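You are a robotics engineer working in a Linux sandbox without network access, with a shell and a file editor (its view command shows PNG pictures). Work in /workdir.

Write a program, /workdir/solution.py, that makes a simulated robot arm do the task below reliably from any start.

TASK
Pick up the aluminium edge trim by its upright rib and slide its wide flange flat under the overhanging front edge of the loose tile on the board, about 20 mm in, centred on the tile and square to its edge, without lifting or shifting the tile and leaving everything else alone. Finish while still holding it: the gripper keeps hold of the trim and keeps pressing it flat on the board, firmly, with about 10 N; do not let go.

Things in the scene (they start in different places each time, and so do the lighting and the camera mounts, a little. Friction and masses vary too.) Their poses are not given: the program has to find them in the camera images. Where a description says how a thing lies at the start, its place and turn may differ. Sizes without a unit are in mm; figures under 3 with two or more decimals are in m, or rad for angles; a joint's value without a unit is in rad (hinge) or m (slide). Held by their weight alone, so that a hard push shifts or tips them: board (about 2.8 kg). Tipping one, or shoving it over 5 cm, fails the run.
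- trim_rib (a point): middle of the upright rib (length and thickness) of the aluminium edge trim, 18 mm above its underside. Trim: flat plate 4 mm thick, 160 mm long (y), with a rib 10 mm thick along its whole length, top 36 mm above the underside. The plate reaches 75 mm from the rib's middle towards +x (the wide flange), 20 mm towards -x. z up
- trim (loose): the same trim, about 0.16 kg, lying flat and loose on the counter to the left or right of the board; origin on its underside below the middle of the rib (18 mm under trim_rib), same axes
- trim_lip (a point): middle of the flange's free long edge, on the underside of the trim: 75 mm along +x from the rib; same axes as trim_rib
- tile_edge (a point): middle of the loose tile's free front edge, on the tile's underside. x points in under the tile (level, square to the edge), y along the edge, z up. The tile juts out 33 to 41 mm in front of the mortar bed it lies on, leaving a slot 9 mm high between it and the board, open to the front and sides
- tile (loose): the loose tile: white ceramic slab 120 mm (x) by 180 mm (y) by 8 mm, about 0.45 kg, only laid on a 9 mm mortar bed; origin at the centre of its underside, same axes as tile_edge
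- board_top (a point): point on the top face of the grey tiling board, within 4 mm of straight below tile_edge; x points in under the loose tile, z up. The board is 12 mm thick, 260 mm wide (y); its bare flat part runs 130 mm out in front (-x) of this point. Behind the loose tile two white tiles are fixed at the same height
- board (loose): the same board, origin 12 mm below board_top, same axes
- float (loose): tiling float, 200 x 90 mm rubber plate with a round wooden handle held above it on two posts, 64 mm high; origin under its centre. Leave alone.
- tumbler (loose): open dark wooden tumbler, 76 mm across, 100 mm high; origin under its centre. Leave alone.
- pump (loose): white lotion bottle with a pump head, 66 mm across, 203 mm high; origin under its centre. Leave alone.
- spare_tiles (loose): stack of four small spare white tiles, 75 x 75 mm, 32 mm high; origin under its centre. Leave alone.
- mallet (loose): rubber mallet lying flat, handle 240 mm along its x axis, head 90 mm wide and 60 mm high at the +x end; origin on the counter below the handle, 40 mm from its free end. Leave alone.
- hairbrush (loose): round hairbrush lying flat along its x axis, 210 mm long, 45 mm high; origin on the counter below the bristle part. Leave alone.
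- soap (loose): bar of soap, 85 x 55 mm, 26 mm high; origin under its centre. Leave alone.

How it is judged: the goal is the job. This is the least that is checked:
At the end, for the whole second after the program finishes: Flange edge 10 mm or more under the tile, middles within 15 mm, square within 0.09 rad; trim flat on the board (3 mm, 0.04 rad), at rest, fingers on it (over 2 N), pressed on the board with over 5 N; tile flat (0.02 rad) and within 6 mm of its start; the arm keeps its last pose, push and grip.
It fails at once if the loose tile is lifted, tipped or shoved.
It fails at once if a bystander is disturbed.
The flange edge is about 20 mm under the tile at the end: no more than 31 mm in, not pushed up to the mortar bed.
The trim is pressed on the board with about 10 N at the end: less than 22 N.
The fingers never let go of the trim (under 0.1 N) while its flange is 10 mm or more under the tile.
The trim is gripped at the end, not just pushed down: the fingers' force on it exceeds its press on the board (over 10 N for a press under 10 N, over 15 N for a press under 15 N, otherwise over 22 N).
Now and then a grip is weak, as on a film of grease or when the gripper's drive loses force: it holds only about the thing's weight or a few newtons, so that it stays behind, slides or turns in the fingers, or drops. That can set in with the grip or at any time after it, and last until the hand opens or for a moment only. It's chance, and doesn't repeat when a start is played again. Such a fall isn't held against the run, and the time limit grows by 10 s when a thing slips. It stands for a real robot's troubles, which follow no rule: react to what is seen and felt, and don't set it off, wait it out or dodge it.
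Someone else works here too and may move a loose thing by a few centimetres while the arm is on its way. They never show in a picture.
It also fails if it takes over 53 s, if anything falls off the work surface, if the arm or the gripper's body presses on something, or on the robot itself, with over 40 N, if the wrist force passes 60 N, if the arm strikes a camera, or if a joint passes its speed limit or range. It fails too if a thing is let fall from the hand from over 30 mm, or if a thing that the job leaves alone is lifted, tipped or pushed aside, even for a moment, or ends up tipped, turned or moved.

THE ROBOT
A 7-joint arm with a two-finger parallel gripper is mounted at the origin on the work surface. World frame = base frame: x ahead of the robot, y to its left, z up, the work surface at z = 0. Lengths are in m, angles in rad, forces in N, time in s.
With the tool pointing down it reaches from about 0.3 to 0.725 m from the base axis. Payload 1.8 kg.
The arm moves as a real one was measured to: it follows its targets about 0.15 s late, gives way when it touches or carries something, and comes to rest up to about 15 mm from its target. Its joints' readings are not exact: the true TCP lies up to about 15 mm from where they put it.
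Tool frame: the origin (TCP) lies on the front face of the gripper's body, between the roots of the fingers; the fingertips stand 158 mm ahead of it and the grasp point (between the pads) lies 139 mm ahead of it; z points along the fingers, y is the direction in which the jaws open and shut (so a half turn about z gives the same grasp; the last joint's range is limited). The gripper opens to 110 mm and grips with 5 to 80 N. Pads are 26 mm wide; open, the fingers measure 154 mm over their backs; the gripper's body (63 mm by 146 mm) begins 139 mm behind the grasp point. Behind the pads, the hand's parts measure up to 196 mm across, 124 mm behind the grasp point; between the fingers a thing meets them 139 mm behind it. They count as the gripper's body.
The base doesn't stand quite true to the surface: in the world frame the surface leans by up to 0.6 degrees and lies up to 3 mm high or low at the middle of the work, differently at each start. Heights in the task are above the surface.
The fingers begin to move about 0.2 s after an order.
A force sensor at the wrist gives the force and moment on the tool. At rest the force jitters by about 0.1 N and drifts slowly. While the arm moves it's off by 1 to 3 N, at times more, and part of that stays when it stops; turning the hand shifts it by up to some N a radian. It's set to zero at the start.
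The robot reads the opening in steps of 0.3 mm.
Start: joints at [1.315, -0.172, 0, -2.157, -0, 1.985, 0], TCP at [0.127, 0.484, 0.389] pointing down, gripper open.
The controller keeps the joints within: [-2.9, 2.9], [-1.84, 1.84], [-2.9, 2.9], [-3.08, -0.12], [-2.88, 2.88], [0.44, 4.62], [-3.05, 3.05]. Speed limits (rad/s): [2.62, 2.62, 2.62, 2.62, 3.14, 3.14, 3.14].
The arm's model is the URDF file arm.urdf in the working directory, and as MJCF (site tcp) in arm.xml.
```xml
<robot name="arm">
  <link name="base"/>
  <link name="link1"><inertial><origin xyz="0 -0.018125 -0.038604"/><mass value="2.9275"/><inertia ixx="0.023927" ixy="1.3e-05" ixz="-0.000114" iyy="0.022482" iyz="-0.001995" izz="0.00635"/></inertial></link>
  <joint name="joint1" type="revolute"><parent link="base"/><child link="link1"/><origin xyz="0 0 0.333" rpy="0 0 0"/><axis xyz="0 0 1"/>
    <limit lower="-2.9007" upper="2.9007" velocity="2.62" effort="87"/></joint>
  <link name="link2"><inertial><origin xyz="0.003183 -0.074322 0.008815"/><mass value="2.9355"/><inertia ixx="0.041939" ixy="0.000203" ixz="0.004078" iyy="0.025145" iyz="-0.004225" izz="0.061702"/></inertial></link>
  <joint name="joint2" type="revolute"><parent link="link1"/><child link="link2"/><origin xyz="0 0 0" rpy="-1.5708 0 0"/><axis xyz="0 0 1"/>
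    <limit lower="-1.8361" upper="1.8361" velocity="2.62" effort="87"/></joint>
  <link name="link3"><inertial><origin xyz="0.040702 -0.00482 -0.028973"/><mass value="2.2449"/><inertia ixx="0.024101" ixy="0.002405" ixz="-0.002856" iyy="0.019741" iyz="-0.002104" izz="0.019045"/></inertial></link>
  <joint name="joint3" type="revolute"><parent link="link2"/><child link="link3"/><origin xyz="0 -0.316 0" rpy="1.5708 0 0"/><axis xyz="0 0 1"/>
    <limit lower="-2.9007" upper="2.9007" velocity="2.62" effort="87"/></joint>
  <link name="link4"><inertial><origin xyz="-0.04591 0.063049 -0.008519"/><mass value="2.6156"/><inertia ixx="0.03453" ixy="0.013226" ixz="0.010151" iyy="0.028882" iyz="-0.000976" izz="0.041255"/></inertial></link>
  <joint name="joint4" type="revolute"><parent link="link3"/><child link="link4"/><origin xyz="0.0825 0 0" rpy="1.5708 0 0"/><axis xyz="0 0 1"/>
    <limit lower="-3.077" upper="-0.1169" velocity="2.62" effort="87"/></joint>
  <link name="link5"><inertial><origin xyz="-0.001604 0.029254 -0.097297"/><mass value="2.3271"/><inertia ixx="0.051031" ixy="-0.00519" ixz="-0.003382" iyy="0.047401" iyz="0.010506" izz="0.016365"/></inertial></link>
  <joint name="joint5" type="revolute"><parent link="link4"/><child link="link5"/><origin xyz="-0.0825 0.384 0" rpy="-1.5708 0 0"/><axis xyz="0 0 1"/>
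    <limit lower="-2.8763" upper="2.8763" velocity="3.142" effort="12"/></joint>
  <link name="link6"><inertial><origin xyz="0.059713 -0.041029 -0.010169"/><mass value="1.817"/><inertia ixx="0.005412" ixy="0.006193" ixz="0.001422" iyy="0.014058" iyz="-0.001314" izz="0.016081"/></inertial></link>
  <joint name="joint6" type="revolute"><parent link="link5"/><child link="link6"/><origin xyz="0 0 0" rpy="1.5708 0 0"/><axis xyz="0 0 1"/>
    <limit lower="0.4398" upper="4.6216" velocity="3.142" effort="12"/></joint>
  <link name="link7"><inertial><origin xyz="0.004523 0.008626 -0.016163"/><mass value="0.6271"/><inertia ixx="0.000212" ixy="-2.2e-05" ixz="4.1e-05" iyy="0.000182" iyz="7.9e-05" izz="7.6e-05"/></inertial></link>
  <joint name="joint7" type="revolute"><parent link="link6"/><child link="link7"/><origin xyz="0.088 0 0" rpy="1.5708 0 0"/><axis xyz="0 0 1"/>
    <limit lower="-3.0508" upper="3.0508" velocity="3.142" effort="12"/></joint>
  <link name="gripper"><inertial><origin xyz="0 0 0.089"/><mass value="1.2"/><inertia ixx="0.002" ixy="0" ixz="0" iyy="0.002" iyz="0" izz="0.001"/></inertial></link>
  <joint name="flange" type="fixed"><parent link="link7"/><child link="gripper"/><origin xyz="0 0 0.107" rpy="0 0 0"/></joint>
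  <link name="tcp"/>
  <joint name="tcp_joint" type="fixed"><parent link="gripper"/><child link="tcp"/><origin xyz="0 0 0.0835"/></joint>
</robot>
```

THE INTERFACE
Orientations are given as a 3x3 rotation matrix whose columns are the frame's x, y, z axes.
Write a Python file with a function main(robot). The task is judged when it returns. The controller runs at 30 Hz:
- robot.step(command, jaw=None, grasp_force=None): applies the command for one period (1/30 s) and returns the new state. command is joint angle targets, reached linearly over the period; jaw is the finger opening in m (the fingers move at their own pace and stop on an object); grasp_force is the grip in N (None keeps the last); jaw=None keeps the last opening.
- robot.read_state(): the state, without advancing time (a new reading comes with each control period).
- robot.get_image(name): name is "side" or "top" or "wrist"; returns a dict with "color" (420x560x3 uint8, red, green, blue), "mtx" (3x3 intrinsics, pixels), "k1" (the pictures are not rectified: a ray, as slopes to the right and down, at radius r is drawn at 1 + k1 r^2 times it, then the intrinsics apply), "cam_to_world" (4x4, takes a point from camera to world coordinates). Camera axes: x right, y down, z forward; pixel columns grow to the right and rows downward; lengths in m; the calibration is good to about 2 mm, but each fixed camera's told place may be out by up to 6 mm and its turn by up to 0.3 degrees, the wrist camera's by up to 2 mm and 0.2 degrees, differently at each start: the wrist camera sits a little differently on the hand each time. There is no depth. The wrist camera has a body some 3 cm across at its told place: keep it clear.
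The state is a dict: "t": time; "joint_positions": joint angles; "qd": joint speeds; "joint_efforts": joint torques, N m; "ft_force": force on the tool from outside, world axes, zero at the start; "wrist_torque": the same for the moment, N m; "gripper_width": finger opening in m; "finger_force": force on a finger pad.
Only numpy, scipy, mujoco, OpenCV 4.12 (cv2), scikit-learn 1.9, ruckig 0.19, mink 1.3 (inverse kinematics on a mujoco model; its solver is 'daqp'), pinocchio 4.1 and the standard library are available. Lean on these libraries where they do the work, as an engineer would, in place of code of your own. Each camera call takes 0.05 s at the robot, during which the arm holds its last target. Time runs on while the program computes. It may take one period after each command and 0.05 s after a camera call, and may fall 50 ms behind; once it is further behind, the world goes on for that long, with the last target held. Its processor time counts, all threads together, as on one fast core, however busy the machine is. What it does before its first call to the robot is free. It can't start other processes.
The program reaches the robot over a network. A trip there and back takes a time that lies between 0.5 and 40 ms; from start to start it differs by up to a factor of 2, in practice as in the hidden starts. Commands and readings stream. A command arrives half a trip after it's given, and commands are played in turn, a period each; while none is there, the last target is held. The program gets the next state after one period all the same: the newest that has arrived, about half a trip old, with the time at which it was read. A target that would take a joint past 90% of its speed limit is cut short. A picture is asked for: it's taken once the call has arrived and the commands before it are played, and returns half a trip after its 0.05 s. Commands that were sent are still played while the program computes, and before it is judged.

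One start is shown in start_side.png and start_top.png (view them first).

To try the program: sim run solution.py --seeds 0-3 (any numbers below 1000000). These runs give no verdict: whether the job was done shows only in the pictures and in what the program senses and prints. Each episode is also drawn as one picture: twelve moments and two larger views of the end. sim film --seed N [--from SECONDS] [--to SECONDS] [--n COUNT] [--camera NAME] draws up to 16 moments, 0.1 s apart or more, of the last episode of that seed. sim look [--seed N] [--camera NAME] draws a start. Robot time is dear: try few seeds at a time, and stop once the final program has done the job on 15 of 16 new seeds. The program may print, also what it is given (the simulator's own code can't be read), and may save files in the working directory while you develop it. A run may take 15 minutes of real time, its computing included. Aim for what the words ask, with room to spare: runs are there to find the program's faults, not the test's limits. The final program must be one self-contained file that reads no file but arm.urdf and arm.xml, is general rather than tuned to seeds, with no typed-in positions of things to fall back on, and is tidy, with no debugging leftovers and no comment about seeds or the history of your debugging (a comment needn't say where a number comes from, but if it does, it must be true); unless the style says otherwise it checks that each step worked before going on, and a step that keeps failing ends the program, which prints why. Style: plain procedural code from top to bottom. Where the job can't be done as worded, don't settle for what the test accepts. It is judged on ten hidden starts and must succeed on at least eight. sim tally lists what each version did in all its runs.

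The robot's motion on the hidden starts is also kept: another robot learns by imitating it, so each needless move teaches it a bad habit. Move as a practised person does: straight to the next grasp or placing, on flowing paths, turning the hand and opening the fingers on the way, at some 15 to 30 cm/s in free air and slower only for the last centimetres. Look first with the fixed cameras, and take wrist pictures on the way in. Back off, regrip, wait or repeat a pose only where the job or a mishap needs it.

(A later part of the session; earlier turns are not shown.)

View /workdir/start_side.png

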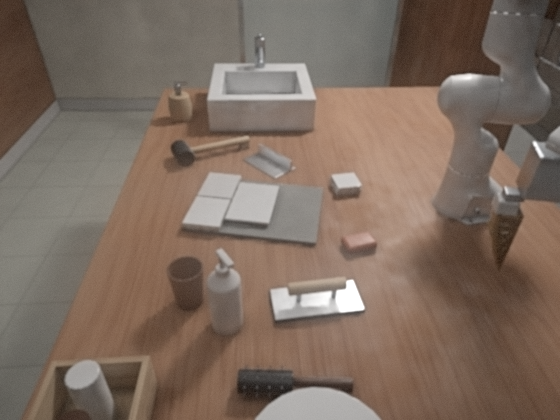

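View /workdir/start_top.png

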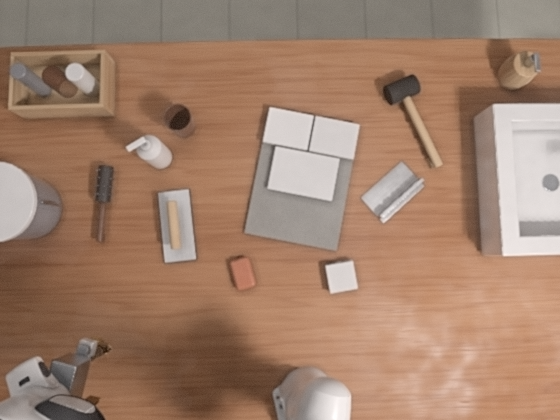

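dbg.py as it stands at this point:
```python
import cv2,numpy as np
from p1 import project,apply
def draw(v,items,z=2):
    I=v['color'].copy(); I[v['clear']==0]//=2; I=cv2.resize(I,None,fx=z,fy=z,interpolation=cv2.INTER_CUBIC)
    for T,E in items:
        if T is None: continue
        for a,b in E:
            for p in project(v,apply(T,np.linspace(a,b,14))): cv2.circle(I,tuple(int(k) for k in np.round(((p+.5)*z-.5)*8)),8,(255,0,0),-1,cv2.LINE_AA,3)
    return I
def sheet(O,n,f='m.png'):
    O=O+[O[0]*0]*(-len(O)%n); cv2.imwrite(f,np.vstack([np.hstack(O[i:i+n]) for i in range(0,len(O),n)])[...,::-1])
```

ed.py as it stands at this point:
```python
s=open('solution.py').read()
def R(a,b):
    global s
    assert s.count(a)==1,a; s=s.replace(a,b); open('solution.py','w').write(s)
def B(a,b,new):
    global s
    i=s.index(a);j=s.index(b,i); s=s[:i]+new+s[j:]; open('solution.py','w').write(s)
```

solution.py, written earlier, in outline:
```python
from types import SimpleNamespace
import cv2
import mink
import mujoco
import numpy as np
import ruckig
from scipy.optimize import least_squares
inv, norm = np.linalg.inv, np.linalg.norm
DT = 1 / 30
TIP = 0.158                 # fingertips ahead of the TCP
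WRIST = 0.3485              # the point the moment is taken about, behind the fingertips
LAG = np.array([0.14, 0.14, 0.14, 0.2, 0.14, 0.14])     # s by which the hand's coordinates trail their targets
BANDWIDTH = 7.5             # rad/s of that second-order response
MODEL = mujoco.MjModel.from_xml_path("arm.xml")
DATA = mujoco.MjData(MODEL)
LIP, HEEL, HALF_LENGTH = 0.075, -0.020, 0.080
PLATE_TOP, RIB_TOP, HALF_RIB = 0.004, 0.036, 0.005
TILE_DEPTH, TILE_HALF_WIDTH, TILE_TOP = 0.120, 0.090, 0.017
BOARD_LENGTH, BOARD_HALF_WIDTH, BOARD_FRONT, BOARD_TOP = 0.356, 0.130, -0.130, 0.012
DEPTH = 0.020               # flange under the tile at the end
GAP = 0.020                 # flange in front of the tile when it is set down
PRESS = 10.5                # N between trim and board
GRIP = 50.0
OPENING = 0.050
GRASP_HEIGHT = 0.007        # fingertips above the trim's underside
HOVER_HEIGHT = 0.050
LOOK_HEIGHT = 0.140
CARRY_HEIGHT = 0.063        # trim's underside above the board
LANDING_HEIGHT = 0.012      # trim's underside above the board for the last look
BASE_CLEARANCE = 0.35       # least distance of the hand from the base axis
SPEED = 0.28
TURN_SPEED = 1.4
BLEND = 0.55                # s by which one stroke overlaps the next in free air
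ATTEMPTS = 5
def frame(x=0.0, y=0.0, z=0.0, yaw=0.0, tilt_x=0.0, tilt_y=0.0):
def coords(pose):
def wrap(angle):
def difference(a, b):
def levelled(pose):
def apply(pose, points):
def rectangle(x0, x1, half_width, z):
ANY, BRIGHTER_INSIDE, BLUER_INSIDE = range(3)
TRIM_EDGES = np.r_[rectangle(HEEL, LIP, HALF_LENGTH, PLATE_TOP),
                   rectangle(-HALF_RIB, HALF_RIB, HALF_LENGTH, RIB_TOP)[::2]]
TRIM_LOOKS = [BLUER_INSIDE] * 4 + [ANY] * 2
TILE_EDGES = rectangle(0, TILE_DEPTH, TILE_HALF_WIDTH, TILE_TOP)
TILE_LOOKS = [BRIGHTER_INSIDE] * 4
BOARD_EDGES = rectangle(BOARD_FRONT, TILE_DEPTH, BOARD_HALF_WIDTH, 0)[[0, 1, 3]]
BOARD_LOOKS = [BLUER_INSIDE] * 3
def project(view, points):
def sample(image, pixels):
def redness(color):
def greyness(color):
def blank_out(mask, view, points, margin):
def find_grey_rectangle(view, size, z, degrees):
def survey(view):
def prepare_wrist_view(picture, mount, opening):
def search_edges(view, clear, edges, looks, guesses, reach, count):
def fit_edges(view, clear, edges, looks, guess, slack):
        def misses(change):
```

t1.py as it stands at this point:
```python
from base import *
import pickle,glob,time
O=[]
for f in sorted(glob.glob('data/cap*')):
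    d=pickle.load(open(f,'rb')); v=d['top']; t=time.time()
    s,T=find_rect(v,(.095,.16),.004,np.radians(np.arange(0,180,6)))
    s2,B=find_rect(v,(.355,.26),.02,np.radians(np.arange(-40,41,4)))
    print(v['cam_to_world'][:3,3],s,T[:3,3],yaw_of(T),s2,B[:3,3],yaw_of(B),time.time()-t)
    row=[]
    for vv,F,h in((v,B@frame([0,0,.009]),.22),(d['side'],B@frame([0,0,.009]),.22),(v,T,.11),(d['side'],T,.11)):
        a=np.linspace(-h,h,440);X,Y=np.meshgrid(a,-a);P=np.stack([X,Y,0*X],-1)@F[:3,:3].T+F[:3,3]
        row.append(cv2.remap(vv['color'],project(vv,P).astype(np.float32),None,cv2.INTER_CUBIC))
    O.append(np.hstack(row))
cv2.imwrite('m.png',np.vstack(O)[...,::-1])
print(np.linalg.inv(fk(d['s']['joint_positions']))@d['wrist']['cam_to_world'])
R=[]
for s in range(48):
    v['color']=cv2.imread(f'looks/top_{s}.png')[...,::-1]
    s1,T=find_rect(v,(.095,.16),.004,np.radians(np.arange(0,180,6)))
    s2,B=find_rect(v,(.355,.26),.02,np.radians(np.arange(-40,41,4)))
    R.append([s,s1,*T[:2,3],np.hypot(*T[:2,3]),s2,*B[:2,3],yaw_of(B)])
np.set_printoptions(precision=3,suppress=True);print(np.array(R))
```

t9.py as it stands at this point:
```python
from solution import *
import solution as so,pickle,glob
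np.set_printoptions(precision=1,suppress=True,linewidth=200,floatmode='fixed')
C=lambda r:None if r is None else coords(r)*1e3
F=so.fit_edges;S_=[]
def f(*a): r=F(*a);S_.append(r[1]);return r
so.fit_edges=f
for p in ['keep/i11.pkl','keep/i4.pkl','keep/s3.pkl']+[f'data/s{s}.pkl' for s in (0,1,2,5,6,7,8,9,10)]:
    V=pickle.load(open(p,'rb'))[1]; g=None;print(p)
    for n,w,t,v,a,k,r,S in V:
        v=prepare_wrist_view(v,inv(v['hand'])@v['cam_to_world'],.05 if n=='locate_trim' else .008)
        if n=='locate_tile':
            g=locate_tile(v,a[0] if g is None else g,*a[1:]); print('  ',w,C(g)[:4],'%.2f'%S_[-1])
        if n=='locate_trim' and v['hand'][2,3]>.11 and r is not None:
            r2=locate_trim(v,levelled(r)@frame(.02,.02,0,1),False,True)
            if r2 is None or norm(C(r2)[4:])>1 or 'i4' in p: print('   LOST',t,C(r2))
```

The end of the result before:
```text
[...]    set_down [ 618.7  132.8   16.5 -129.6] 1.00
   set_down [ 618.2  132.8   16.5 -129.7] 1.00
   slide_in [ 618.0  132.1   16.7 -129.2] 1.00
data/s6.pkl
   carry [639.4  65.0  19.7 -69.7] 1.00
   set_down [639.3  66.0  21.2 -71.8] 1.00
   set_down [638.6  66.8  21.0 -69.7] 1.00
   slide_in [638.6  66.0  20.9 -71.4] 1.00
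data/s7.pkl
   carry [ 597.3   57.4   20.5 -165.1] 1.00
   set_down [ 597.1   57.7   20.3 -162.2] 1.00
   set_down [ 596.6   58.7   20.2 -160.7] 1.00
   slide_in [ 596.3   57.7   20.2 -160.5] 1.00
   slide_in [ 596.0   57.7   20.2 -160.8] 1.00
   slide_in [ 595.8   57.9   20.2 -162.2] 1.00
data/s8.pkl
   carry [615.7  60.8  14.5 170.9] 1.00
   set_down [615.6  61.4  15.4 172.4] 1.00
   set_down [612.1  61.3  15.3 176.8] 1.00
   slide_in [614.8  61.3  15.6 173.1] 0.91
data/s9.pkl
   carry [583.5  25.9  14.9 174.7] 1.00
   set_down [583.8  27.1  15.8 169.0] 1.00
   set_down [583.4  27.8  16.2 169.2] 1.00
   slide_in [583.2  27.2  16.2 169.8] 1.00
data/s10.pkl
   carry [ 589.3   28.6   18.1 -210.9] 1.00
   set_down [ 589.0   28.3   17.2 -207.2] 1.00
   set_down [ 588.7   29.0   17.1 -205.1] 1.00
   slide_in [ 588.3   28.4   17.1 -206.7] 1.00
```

```bash
cd /workdir; cat > t10.py <<'E'
from solution import *
from dbg import *
import pickle,time
v=pickle.load(open('data/s1.pkl','rb'))[2]['top'];O=[]
for s in range(48):
    v['color']=cv2.imread(f'looks/top_{s}.png')[...,::-1].copy()
    trim,tile,tall=survey(v); sc=SimpleNamespace(top=v,tall=tall,held=np.eye(4))
    a=coords(trim);a[2]=.075;b=a+difference(coords(tile@frame(-.095)),a);b[2]=.075
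    t=time.time();r=clear_route(sc,a,b);t=time.time()-t
    if len(r)>1 or s in(7,15,45,47,14):
        print(s,len(r),round(t,3)); v['clear']=1-tall
        O.append(draw(v,[(frame(*p),TRIM_EDGES[:4]) for x,y in zip([a]+r,r) for p in np.linspace(x,y,6)],2)[160:660,160:1000])
sheet(O,3)
E
python t10.py; sed -n '/^# -* arm/,$p' solution.py; awk 'length>120' solution.py; grep -n DBG solution.py
```

View /workdir/m.png

```text
7 1 0.003
10 2 0.003
14 1 0.003
15 1 0.003
45 1 0.003
47 2 0.003
# ---------------------------------------------------------------- arm

TCP_IN_HAND = frame(z=TIP) @ np.diag([1.0, -1, -1, 1])


def hand_pose(state):
    """Where the joint readings put the hand."""
    DATA.qpos[:] = state["joint_positions"]
    mujoco.mj_kinematics(MODEL, DATA)
    tcp = np.eye(4)
    tcp[:3, :3], tcp[:3, 3] = DATA.site("tcp").xmat.reshape(3, 3), DATA.site("tcp").xpos
    return tcp @ inv(TCP_IN_HAND)


def connect(robot):
    """The record of the arm's state that the functions below share."""
    camera = robot.get_image("wrist")["cam_to_world"]
    state = robot.read_state()
    posture = mink.PostureTask(MODEL, cost=[0, 0, 0.1, 0, 0, 0, 0])
    posture.set_target(state["joint_positions"])
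    here = coords(hand_pose(state))
    return SimpleNamespace(
        robot=robot, state=state, mount=inv(hand_pose(state)) @ camera,
        joints=mink.Configuration(MODEL, np.array(state["joint_positions"])),
        tasks=[mink.FrameTask("tcp", "site", 10.0, 3.0), posture],
        limits=[mink.ConfigurationLimit(MODEL, min_distance_from_limits=0.06)],
        goal=here,                  # hand coordinates once all strokes have run
        strokes=[],                 # straight moves under way; overlapping ones add up to a curve
        expected=here.copy(),       # where the lagging hand should be by now
        pace=np.zeros(6),           # and how fast it should be moving
        offset=np.zeros(6),         # added to the target against friction and sag
        jaw=state["gripper_width"],
        press=0.0,                  # wanted force on the board; 0 holds a height instead
        wrenches=[np.zeros(6)], tare=np.zeros(6))


def go(arm, goal, speed=SPEED):
    """Start a stroke from the last goal to a new one, on top of the strokes under way."""
    change = goal - arm.goal
    length = max(norm(change[:3]), norm(change[3:]) * SPEED / TURN_SPEED, 1e-4)
    request, profile = ruckig.InputParameter(1), ruckig.Trajectory(1)
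    request.current_position, request.target_position = [0.0], [length]
    request.max_velocity, request.max_acceleration, request.max_jerk = [speed], [0.7], [4.0]
    ruckig.Ruckig(1).calculate(request, profile)
    times = np.arange(DT, profile.duration, DT)
    arm.strokes.append([change * (1 - profile.at_time(t)[0][0] / length) for t in times])
    arm.goal = np.array(goal)


def halt(arm):
    """Drop what is left of the strokes; the hand runs out to its present target."""
    arm.goal = arm.goal - sum(stroke[0] for stroke in arm.strokes if stroke)
    arm.strokes = []


def yield_to_contact(arm):
    """Stop, and make the height at which the hand is held up its target height."""
    halt(arm)
    height = hand_pose(arm.state)[2, 3]
    if arm.press:
        arm.offset[2] += arm.goal[2] - height
    arm.goal[2], arm.expected[2], arm.pace[2], arm.press = height, height, 0.0, 0.0


def wrench(arm, count=3):
    """Smoothed force and moment since the last taring."""
    return np.mean(arm.wrenches[-count:], axis=0) - arm.tare


def pressure_centre(arm):
    """Where the board pushes on the trim, as a world x and y offset from the fingertips."""
    force, moment = np.split(wrench(arm), 2)
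    moment = moment + np.cross((WRIST + GRASP_HEIGHT) * hand_pose(arm.state)[:3, 2], force)
    return np.array([-moment[1], moment[0]]) / max(force[2], 1.0)


def tick(arm):
    """One control period: advance the strokes, correct the pose or the press, and command the joints."""
    arm.strokes = [stroke for stroke in arm.strokes if stroke]
    target = arm.goal - sum(stroke.pop(0) for stroke in arm.strokes)

    # The lag is known only roughly, so errors count for less at speed.
    error = difference(arm.expected, coords(hand_pose(arm.state))) / (1 + (norm(arm.pace[:3]) / 0.15) ** 2)
    error[3] /= 1 + (arm.pace[3] / 0.2) ** 2
    rates = 2.5 * error
    if arm.press:
        # The force sets the height. The board's friction damps the rest, which allows a stiffer hold.
        rates[2], error[2] = 0.003 * (wrench(arm)[2] - arm.press), 0.0
    stiffening = (0.8 if arm.press else 0.3) * error
    most = np.array([0.025, 0.025, 0.045, 0.08, 0.08, 0.08])
    arm.offset = np.clip(arm.offset + rates * DT, -most, most)

    arm.tasks[0].set_target(mink.SE3.from_matrix(frame(*(target + arm.offset + stiffening)) @ TCP_IN_HAND))
    for _ in range(2):
        velocity = mink.solve_ik(arm.joints, arm.tasks, DT, "daqp", damping=1e-3, limits=arm.limits)
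        arm.joints.integrate_inplace(velocity, DT)
    before = arm.state["t"]
    arm.state = arm.robot.step(arm.joints.q, jaw=arm.jaw, grasp_force=GRIP)
    for _ in range(round((arm.state["t"] - before) / (DT / 4))):
        arm.pace += BANDWIDTH ** 2 * (target - arm.expected - LAG * arm.pace) * DT / 4
        arm.expected += arm.pace * DT / 4
    arm.wrenches.append(np.r_[arm.state["ft_force"], arm.state["wrist_torque"]])


def follow(arm, left=0.0, stop=None):
    """Run the strokes until `left` seconds of them remain. False if stop(arm) cut that short."""
    while any(len(stroke) * DT > left for stroke in arm.strokes):
        tick(arm)
        if stop and stop(arm):
            return False
    return True


def wait_for(arm, condition, seconds):
    for _ in range(round(seconds / DT)):
        if condition(arm):
            return True
        tick(arm)
    return False


def wrist_view(arm):
    return prepare_wrist_view(arm.robot.get_image("wrist"), arm.mount, arm.state["gripper_width"])


def goal_for(arm, hand):
    """Coordinates of a hand pose, with the yaw nearest to the present goal's."""
    return arm.goal + difference(coords(hand), arm.goal)


def wrist_turn(goal):
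    """About how far from its middle the last joint stands at these hand coordinates."""
    return abs(np.arctan2(goal[1], goal[0]) - goal[3])


def raised(goal, height):
    return goal + [0, 0, height, 0, 0, 0]


def is_open(arm):
    return arm.state["gripper_width"] > OPENING - 0.003


def is_empty(arm):
    return arm.state["gripper_width"] < 0.004


def grips_firmly(arm):
    return 0.004 < arm.state["gripper_width"] < 0.014 and arm.state["finger_force"] > GRIP / 2


def touches(arm):
    return wrench(arm, 2)[2] > 4.5


# ---------------------------------------------------------------- steps
# Each step returns None if it worked, or else what went wrong.

def grasp_goal(arm, trim):
    """Hand coordinates with the jaws across the middle of the rib, the way round that needs least turning."""
    goals = [goal_for(arm, trim @ frame(z=GRASP_HEIGHT, yaw=turn)) for turn in (-np.pi / 2, np.pi / 2)]
    return min(goals, key=lambda goal: abs(goal[3] - arm.goal[3]))


def straddles_rib(arm, scene):
    """Whether the open fingers already stand on both sides of the rib."""
    change = grasp_goal(arm, scene.trim) - arm.goal
    return norm(change[:3]) < 0.025 and abs(change[3]) < 0.3


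def place_goal(arm, scene, depth):
    """Hand coordinates that rest the trim on the board, centred and square, its lip `depth` under the tile."""
    held = levelled(scene.held)
    held[2, 3] = apply(scene.held, rectangle(HEEL, LIP, HALF_LENGTH, 0))[..., 2].min()
    return goal_for(arm, scene.tile @ frame(x=depth - LIP) @ inv(held))


def backed_off(goal, scene, distance):
    """The goal moved straight away from the tile's edge."""
    return goal - np.r_[distance * scene.tile[:2, 0], 0, 0, 0, 0]


def lip_coords(arm, scene):
    """The lip's coordinates in the tile's frame: depth, offset to the side, height, skew and tilts."""
    return coords(inv(scene.tile) @ hand_pose(arm.state) @ scene.held @ frame(x=LIP))


def look_at_trim(arm, scene, either_way=False, lost=False):
    """Update the lying trim from a wrist picture; `either_way` also checks which side its rib is on."""
    trim = locate_trim(wrist_view(arm), scene.trim, either_way, lost)
    if trim is not None:
        scene.trim = trim
    return trim is not None


def look_at_slot(arm, scene, search=False):
    """Update the held trim and the tile from one wrist picture. Returns whether each was seen."""
    view = wrist_view(arm)
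    held = locate_held_trim(view, scene.held, lip_hidden=arm.press > 0 and lip_coords(arm, scene)[0] > -0.005)
    if held is not None:
        scene.held = held
    tile = locate_tile(view, scene.tile, scene.held, search)
    if tile is not None:
        scene.tile = tile
    return held is not None, tile is not None


def find_lost_trim(arm, scene):
    """Rise and search the counter around where the trim was last, keeping that place clear of the fingers."""
    for back in (0.07, 0.15):
        goal = np.r_[scene.trim[:2, 3], scene.trim[2, 3] + LOOK_HEIGHT, arm.goal[3], 0, 0]
        goal[:2] -= back * frame(*goal)[:2, 0]
        go(arm, raised(arm.goal, goal[2] - arm.goal[2]))
        follow(arm, 0.4)
        go(arm, goal)
        follow(arm)
        wait_for(arm, is_open, 1.0)
        if look_at_trim(arm, scene, lost=True):
            return
    raise RuntimeError("the trim cannot be found again")


def approach(arm, scene):
    """Bring the open fingers to just above the rib, correcting the aim by wrist pictures on the way down."""
    arm.jaw = OPENING
    if straddles_rib(arm, scene):
        return None
    goal = grasp_goal(arm, scene.trim)

    # Of the two ways round, take the nearer that leaves the wrist room for the turn to the tile.
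    turn = wrap(coords(scene.tile)[3] - coords(scene.trim)[3])
    for yaw in sorted(goal[3] + np.pi * np.r_[-1:2], key=lambda yaw: abs(yaw - arm.goal[3])):
        if max(wrist_turn(np.r_[goal[:3], yaw]), wrist_turn(np.r_[scene.tile[:3, 3], yaw + turn])) < 2.4:
            goal[3] = yaw
            break

    above = raised(goal, np.clip(arm.goal[2] - goal[2], HOVER_HEIGHT, LOOK_HEIGHT))
    nearest = min(np.linspace(arm.goal, above, 20)[3:-3], key=lambda point: norm(point[:2]))
    if norm(nearest[:2]) < BASE_CLEARANCE:
        nearest[:2] *= BASE_CLEARANCE / norm(nearest[:2])
        go(arm, nearest)
        follow(arm, BLEND)
    go(arm, above)
    follow(arm, BLEND)
    go(arm, raised(goal, HOVER_HEIGHT), 0.15)
    follow(arm, 0.6)
    if look_at_trim(arm, scene, either_way=True):
        go(arm, raised(grasp_goal(arm, scene.trim), HOVER_HEIGHT), 0.15)
    for _ in range(3):
        follow(arm, 0.25)
        if look_at_trim(arm, scene):
            hover = raised(grasp_goal(arm, scene.trim), HOVER_HEIGHT)
            if norm(hover[:2] - arm.goal[:2]) < 0.01:
                return None
            go(arm, hover, 0.15)
        else:
            follow(arm)
    return "the trim is not where it was expected"


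def grasp(arm, scene):
    """Lower the fingertips to just above the plate, close on the rib, and see how the trim sits in the hand."""
    goal = grasp_goal(arm, scene.trim)
    arm.tare += wrench(arm, 15)
    go(arm, goal, 0.08)
    follow(arm, stop=touches)
    wait_for(arm, lambda arm: touches(arm) or hand_pose(arm.state)[2, 3] < goal[2] + 0.004, 0.5)
    if touches(arm):
        yield_to_contact(arm)
        if arm.goal[2] > goal[2] + 0.012:
            return "the fingers met something on the way down"
    while arm.jaw > 0:
        arm.jaw = max(arm.jaw - 0.12 * DT, 0.0)
        tick(arm)
    if not wait_for(arm, grips_firmly, 0.5):
        return "the fingers got no firm grip on the rib"

    along, _, height, yaw = coords(inv(hand_pose(arm.state)) @ scene.trim)[:4]
    held = locate_held_trim(wrist_view(arm), frame(along, 0, height, np.sign(yaw) * np.pi / 2), lip_hidden=False)
    if held is None:
        return "the trim is not seen between the fingers"
    scene.held = held
    return None


def clear_route(scene, start, end):
    """Goals for the carry: the end alone, or first a step aside if the turning trim would sweep something tall."""
    outline = np.concatenate([np.linspace(a, b, 16)
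                              for a, b in rectangle(HEEL - 0.02, LIP + 0.02, HALF_LENGTH + 0.02, 0)])
    onward = np.r_[end[:2] - start[:2], 0, 0, 0, 0]
    inward = np.r_[-start[:2] / norm(start[:2]), 0, 0, 0, 0]
    routes = [[end]] + [[start + share * onward + aside * inward, end]
                        for share in (0.25, 0.5) for aside in (0, 0.04, 0.08)]

    def cost(route):
        legs = list(zip([start] + route, route))
        poses = np.concatenate([np.linspace(a, b, 24 // len(legs)) for a, b in legs])
        pixels = project(scene.top, np.stack([apply(frame(*pose) @ scene.held, outline) for pose in poses]))
        hits = sample(scene.tall, pixels).sum(axis=1)
        return 0.05 * hits.max() + sum(norm(b[:2] - a[:2]) + 0.01 for a, b in legs)

    return min(routes, key=cost)


def carry(arm, scene):
    """Take the trim over the low bystanders and lower it to just above the board, in front of the slot."""
    def upset(arm):
        return is_empty(arm) or touches(arm)

    # After a mishap the trim may lie on the board already, even partly under the tile.
    depth, side, height, skew = lip_coords(arm, scene)[:4]
    if abs(height) < 0.007 and abs(side) < BOARD_HALF_WIDTH:
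        furthest = apply(inv(scene.tile) @ hand_pose(arm.state) @ scene.held, TRIM_EDGES)[..., 0].max()
        if furthest > -GAP / 2:
            go(arm, backed_off(arm.goal, scene, furthest + GAP), 0.04)
            follow(arm)
        if depth > -2 * GAP and abs(side) < 0.03 and abs(skew) < 0.1:
            go(arm, raised(place_goal(arm, scene, -GAP), LANDING_HEIGHT), 0.08)
            return None if follow(arm, stop=is_empty) else "the trim stayed behind"

    end = raised(place_goal(arm, scene, -GAP), CARRY_HEIGHT)
    if wrist_turn(end) > 2.85:
        end[3] -= 2 * np.pi * np.sign(end[3])
    end[2] = max(end[2], arm.goal[2] + CARRY_HEIGHT)
    resting, start = arm.goal, np.r_[arm.goal[:2], end[2], arm.goal[3], 0, 0]
    go(arm, start)
    if not follow(arm, 0.25, lambda arm: not grips_firmly(arm)):
        halt(arm)
        go(arm, resting, 0.1)
        if not follow(arm, stop=upset):
            yield_to_contact(arm)
        return "the grip went weak on lifting"
    for goal in clear_route(scene, start, end):
        go(arm, goal)
        if not follow(arm, BLEND, is_empty):
            return "the trim fell on the way"
    if not follow(arm, 0.35, is_empty):
        return "the trim fell on the way"
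    if not look_at_slot(arm, scene, search=True)[1]:
        go(arm, backed_off(arm.goal, scene, 0.03))
        if not follow(arm, stop=is_empty):
            return "the trim fell on the way"
        if not look_at_slot(arm, scene, search=True)[1]:
            raise RuntimeError("the wrist camera does not show the tile")

    # Get over the landing place before sinking to the tile's height.
    landing = raised(place_goal(arm, scene, -GAP), LANDING_HEIGHT)
    go(arm, raised(landing, arm.goal[2] - landing[2]), 0.15)
    follow(arm, 0.45)
    arm.tare += wrench(arm, 15)
    go(arm, landing, 0.1)
    if not follow(arm, 0.1, upset):
        yield_to_contact(arm)
    return "the trim fell over the board" if is_empty(arm) else None


def level(arm, scene):
    """Tilt the hand a little so that the press moves towards the flange's root. True if well inside the plate."""
    if wrench(arm)[2] < 4.0:
        return False
    axes = (hand_pose(arm.state) @ scene.held)[:2, :2]
    miss = axes.T @ pressure_centre(arm) - [0.025, 0]
    excess = axes @ (np.clip(miss, -0.06, 0.06) - np.clip(miss, -0.01, 0.01))
    arm.goal[4:] = np.clip(arm.goal[4:] + 0.4 * DT * np.array([excess[1], -excess[0]]), -0.06, 0.06)
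    return abs(miss[0]) < 0.035 and abs(miss[1]) < 0.05


def settle_press(arm, scene, seconds):
    """Let the press and the levelling settle. False if the press is not reached."""
    for _ in range(round(seconds / DT)):
        tick(arm)
        flat = level(arm, scene)
        if is_empty(arm) or (flat and abs(wrench(arm, 5)[2] - arm.press) < 1.2):
            break
    return not is_empty(arm) and abs(wrench(arm, 5)[2] - arm.press) < 3.0


def set_down(arm, scene):
    """Line up with the slot from close by, then press the trim flat on the board in front of it."""
    look_at_slot(arm, scene, search=True)
    if not touches(arm):
        go(arm, raised(place_goal(arm, scene, -GAP), LANDING_HEIGHT - 0.004), 0.05)
        wait_for(arm, is_empty, 0.25)
        follow(arm)
    if not touches(arm):
        arm.tare += wrench(arm, 4)
    arm.press = PRESS
    if not settle_press(arm, scene, 3.0):
        return "the trim did not come to rest on the board"
    if not look_at_slot(arm, scene)[0]:
        return "the trim is not seen where it was gripped"
    if not grips_firmly(arm):
        return "the grip has gone weak"
    if scene.held[2, 3] < -GRASP_HEIGHT - 0.009 or norm(coords(scene.held)[4:]) > 0.08:
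        return "the trim has slipped in the fingers"
    if lip_coords(arm, scene)[2] > 0.007:
        return "the lip stands too high for the slot"
    return None


def slide(arm, scene, depth):
    """Slide the pressed trim over the board until its lip is at this depth. False if it jams or the grip fades.

    The arm sticks and slips, so the measured depth sets the speed and ends the slide.
    """
    inward = scene.tile[:2, 0]
    change = (place_goal(arm, scene, depth) - arm.goal) * [1, 1, 0, 1, 0, 0]
    change[:2] -= inward * (inward @ change[:2])
    go(arm, arm.goal + change, 0.04)
    for elapsed in np.arange(DT, 4.0, DT):
        remaining = depth - lip_coords(arm, scene)[0]
        if abs(remaining) < 0.001 and not any(arm.strokes):
            return True
        limit = min(0.2 * elapsed, 0.04)
        arm.goal[:2] += inward * np.clip(2.0 * remaining + 0.002 * np.sign(remaining), -limit, limit) * DT
        tick(arm)
        level(arm, scene)
        if norm(wrench(arm)[:2]) > 12.0 or (depth > 0 and not grips_firmly(arm)):
            break
    halt(arm)
    return False


def slide_in(arm, scene):
    """Slide the flange under the tile, then check its place by the wrist camera, and the press and the grip."""
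    for _ in range(3):
        if not slide(arm, scene, DEPTH):
            return "the flange jammed" if grips_firmly(arm) else "the grip has gone weak"
        look_at_slot(arm, scene)
        pressed = settle_press(arm, scene, 1.5)
        if not grips_firmly(arm):
            return "the grip has gone weak"
        depth, side, _, skew = lip_coords(arm, scene)[:4]
        if pressed and abs(depth - DEPTH) < 0.004 and abs(side) < 0.005 and abs(skew) < 0.03:
            print(f"Done: flange {1000 * depth:.1f} mm in, {1000 * side:+.1f} mm off centre, {skew:+.3f} rad off "
                  f"square, pressed with {wrench(arm, 5)[2]:.1f} N, gripped with {arm.state['finger_force']:.0f} N.")
            return None
    return "the trim does not settle in its place under the tile"


def recover(arm, scene):
    """After a mishap: draw the flange out of the slot, open the fingers, and see where the trim lies."""
    halt(arm)
    dropped, lost = is_empty(arm), False
    if arm.press:
        arm.press = 3.0
        if not dropped and lip_coords(arm, scene)[0] > -GAP / 2:
            slide(arm, scene, -GAP)
            if lip_coords(arm, scene)[0] > 0.005:
                raise RuntimeError("the flange is stuck under the tile, so the fingers stay shut")
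        wait_for(arm, lambda arm: not touches(arm), 1.0)
        yield_to_contact(arm)
    if scene.held is not None:
        last = levelled(hand_pose(arm.state) @ scene.held)
        lost = dropped and norm(last[:2, 3] - scene.trim[:2, 3]) > 0.02
        if dropped:
            last[2, 3] = (scene.trim[2, 3] + scene.tile[2, 3]) / 2 if lost else scene.trim[2, 3]
        scene.trim, scene.held = last, None
    arm.jaw = OPENING
    if lost or not (wait_for(arm, is_open, 1.0) and look_at_trim(arm, scene)):
        find_lost_trim(arm, scene)
    elif not straddles_rib(arm, scene):
        go(arm, raised(arm.goal, max(scene.trim[2, 3] + HOVER_HEIGHT - arm.goal[2], 0)))
        follow(arm, 0.2)


def main(robot):
    try:
        top = robot.get_image("top")
        trim, tile, tall = survey(top)
        scene = SimpleNamespace(top=top, tall=tall, trim=trim, tile=tile, held=None)
        arm = connect(robot)
        for attempt in range(1, ATTEMPTS + 1):
            trouble = (approach(arm, scene) or grasp(arm, scene) or carry(arm, scene)
                       or set_down(arm, scene) or slide_in(arm, scene))
            if trouble is None:
                return
            print(f"Attempt {attempt}, at {arm.state['t']:.1f} s: {trouble}.")
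            recover(arm, scene)
        print(f"Giving up after {ATTEMPTS} attempts.")
    except RuntimeError as reason:
        print(f"Giving up: {reason}.")
```

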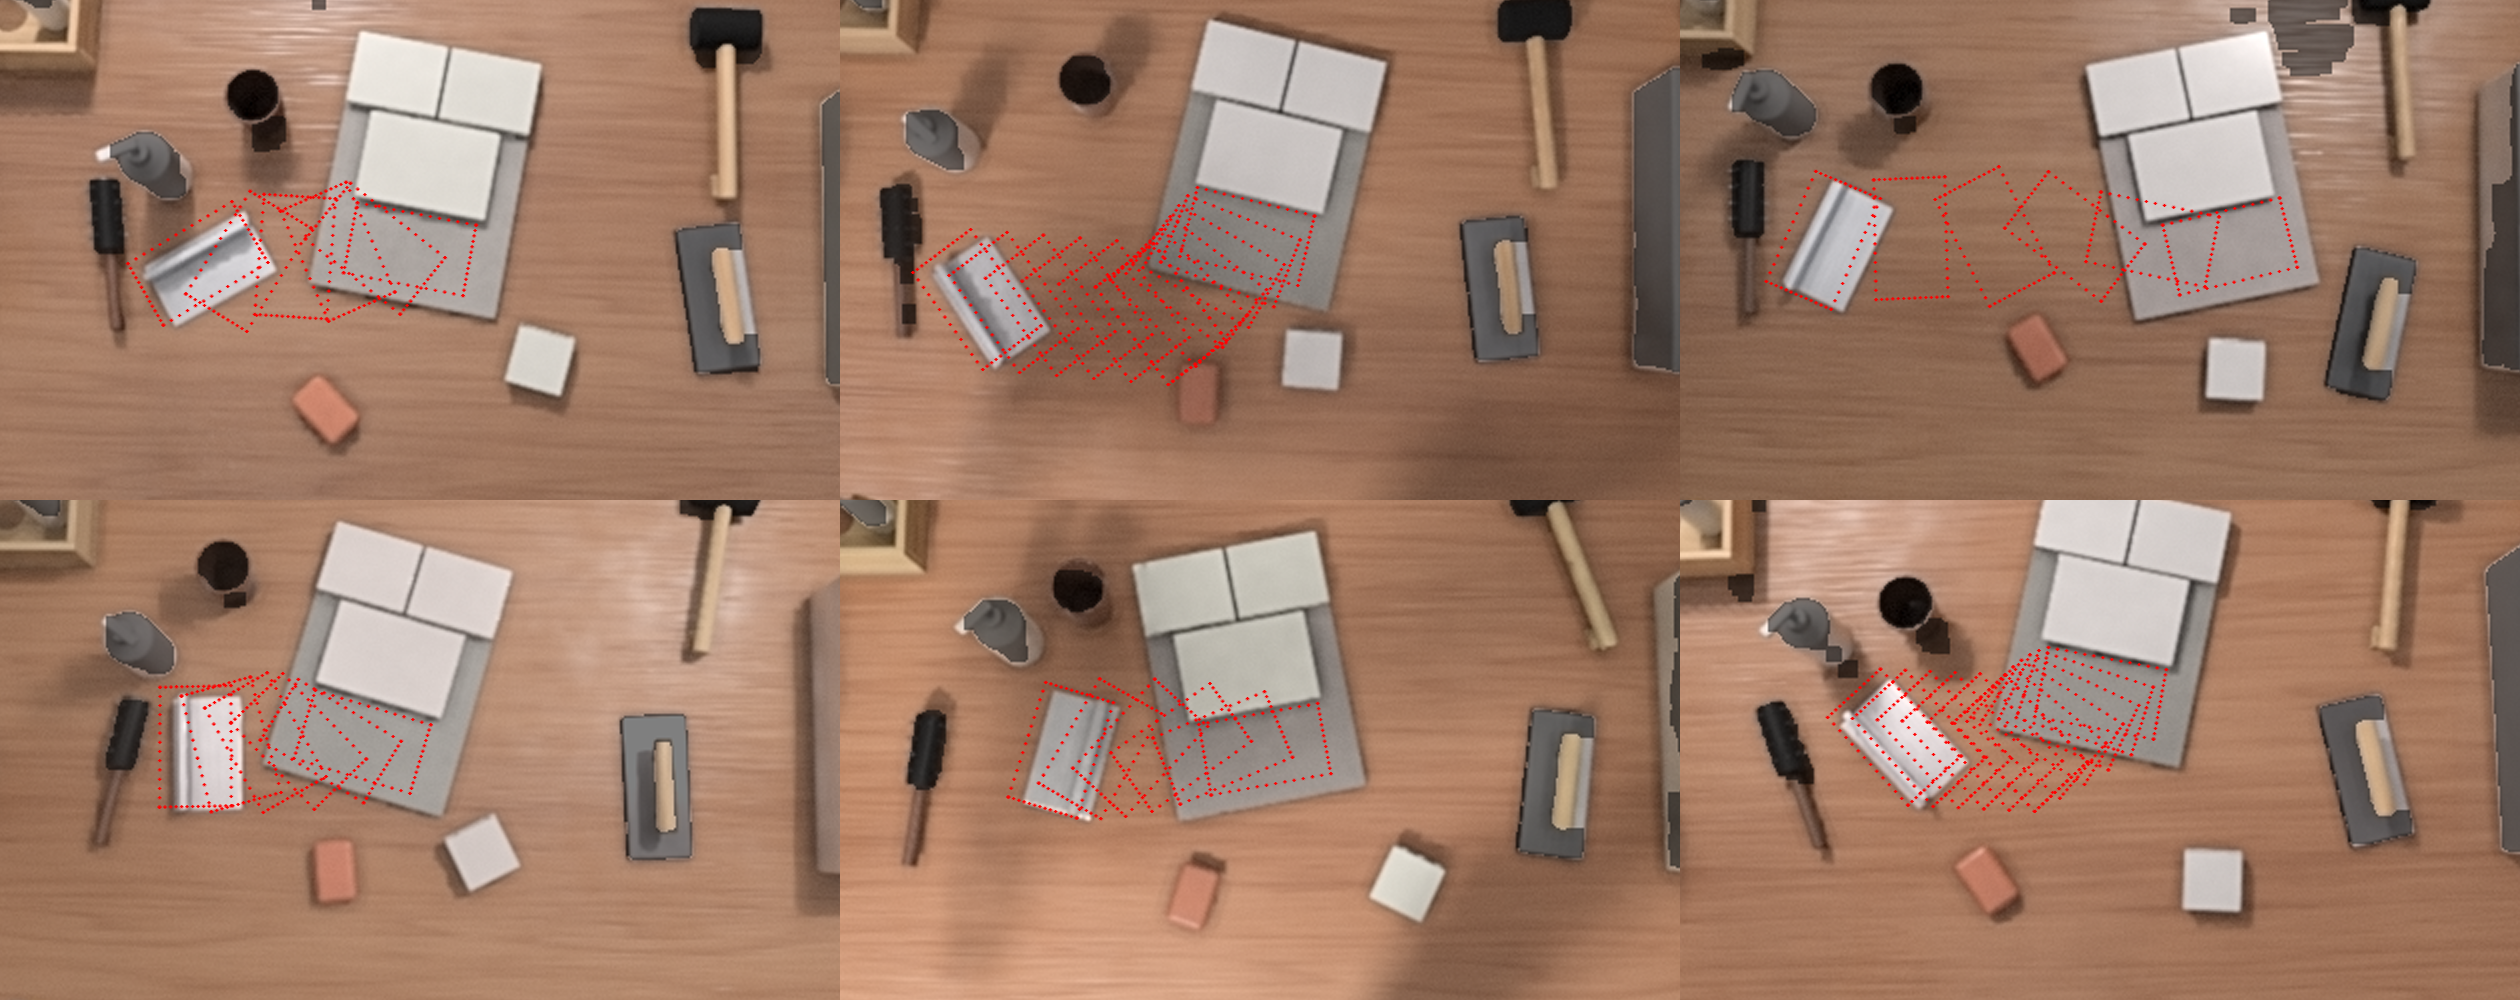

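```bash
cd /workdir; python - <<'E'
from ed import R,B
R('''    for back in (0.07, 0.15):
        goal = np.r_[scene.trim[:2, 3], scene.trim[2, 3] + LOOK_HEIGHT,''','''    for back, height in ((0.04, LOOK_HEIGHT), (0.08, 0.24)):
        goal = np.r_[scene.trim[:2, 3], scene.trim[2, 3] + height,''')
R('''        look_at_slot(arm, scene)
        pressed =''','''        seen = look_at_slot(arm, scene)[1]
        pressed =''')
R('if pressed and abs','if seen and pressed and abs')
R('# Each step returns None if it worked, or else what went wrong.','# approach, grasp, carry, set_down and slide_in return None if they worked, or else what went wrong.')
import pickle,numpy as np
from solution import *
for s in range(12):
    L,V,T=pickle.load(open(f'data/s{s}.pkl','rb'))
    i=[i for i,x in enumerate(V) if x[1]=='set_down'][-1]; v=V[i][3];v=prepare_wrist_view(v,inv(v['hand'])@v['cam_to_world'],.008)
    t=locate_tile(v,V[i][6],V[i-1][6],True)
    print(s,round(1e3*coords(inv(t)@v['hand']@V[i-1][6]@frame(LIP))[2],1),round(V[i-1][6][2,3]*1e3,1),end=' | ')
E
echo; sim run solution.py --seeds 100-103 | tee fin.txt | grep -v printed: | sed 's/(forces smoothed.*limit)//'; sim run solution.py --seeds 104-107 | tee -a fin.txt | grep -v printed: | sed 's/(forces smoothed.*limit)//'
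```

```text
0 -0.4 -6.8 | 1 1.6 -6.7 | 2 -1.1 -6.3 | 3 -3.3 -6.9 | 4 0.6 -6.2 | 5 -2.1 -5.4 | 6 1.0 -1.6 | 7 -1.5 -3.9 | 8 1.8 -3.9 | 9 -1.3 -6.2 | 10 -1.4 -8.9 | 11 -1.8 -6.3 | 
seed 100: ran (13.45 s, 0.05 s of it while the program computed)
  peaks : {'wrist_N': 10.97, 'joint_speed': 0.59}
    Done: flange 19.8 mm in, +1.2 mm off centre, +0.009 rad off square, pressed with 10.4 N, gripped with 51 N.
seed 101: ran (12.24 s, 0.05 s of it while the program computed)
  peaks : {'wrist_N': 12.88, 'joint_speed': 0.6}
    Done: flange 18.9 mm in, -0.4 mm off centre, +0.001 rad off square, pressed with 11.0 N, gripped with 50 N.
seed 102: ran (11.94 s, 0.05 s of it while the program computed)
  peaks : {'wrist_N': 10.82, 'joint_speed': 0.36}; upsets: ['trim was moved 26 mm at 1.4 s']
    Done: flange 19.1 mm in, +0.9 mm off centre, -0.005 rad off square, pressed with 10.6 N, gripped with 51 N.
seed 103: ran (11.58 s, 0.05 s of it while the program computed)
  peaks : {'wrist_N': 12.21, 'joint_speed': 0.42}; upsets: ['trim was moved 18 mm at 1.2 s']
    Done: flange 19.0 mm in, -0.4 mm off centre, -0.001 rad off square, pressed with 10.9 N, gripped with 50 N.
seed 100 drawn, picture: /workdir/pics/film_30_100.png
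seed 101 drawn, picture: /workdir/pics/film_30_101.png
seed 102 drawn, picture: /workdir/pics/film_30_102.png
seed 103 drawn, picture: /workdir/pics/film_30_103.png
4 run
seed 104: ran (13.27 s)
  peaks : {'wrist_N': 11.2, 'joint_speed': 0.45}
    Done: flange 19.7 mm in, +0.9 mm off centre, +0.000 rad off square, pressed with 10.7 N, gripped with 50 N.
seed 105: ran (11.16 s)
  peaks : {'wrist_N': 12.01, 'joint_speed': 0.34}; upsets: ['trim was moved 29 mm at 1.6 s']
    Done: flange 20.1 mm in, +0.6 mm off centre, -0.003 rad off square, pressed with 10.9 N, gripped with 51 N.
seed 106: ran (13.31 s, 0.05 s of it while the program computed)
  peaks : {'wrist_N': 11.9, 'joint_speed': 0.38}
    Done: flange 19.2 mm in, -0.2 mm off centre, +0.001 rad off square, pressed with 10.7 N, gripped with 50 N.
seed 107: ran (12.31 s, 0.05 s of it while the program computed)
  peaks : {'wrist_N': 11.58, 'joint_speed': 0.31}
    Done: flange 19.0 mm in, +0.3 mm off centre, +0.005 rad off square, pressed with 11.1 N, gripped with 50 N.
seed 104 drawn, picture: /workdir/pics/film_34_104.png
seed 105 drawn, picture: /workdir/pics/film_34_105.png
seed 106 drawn, picture: /workdir/pics/film_34_106.png
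seed 107 drawn, picture: /workdir/pics/film_34_107.png
4 run
```

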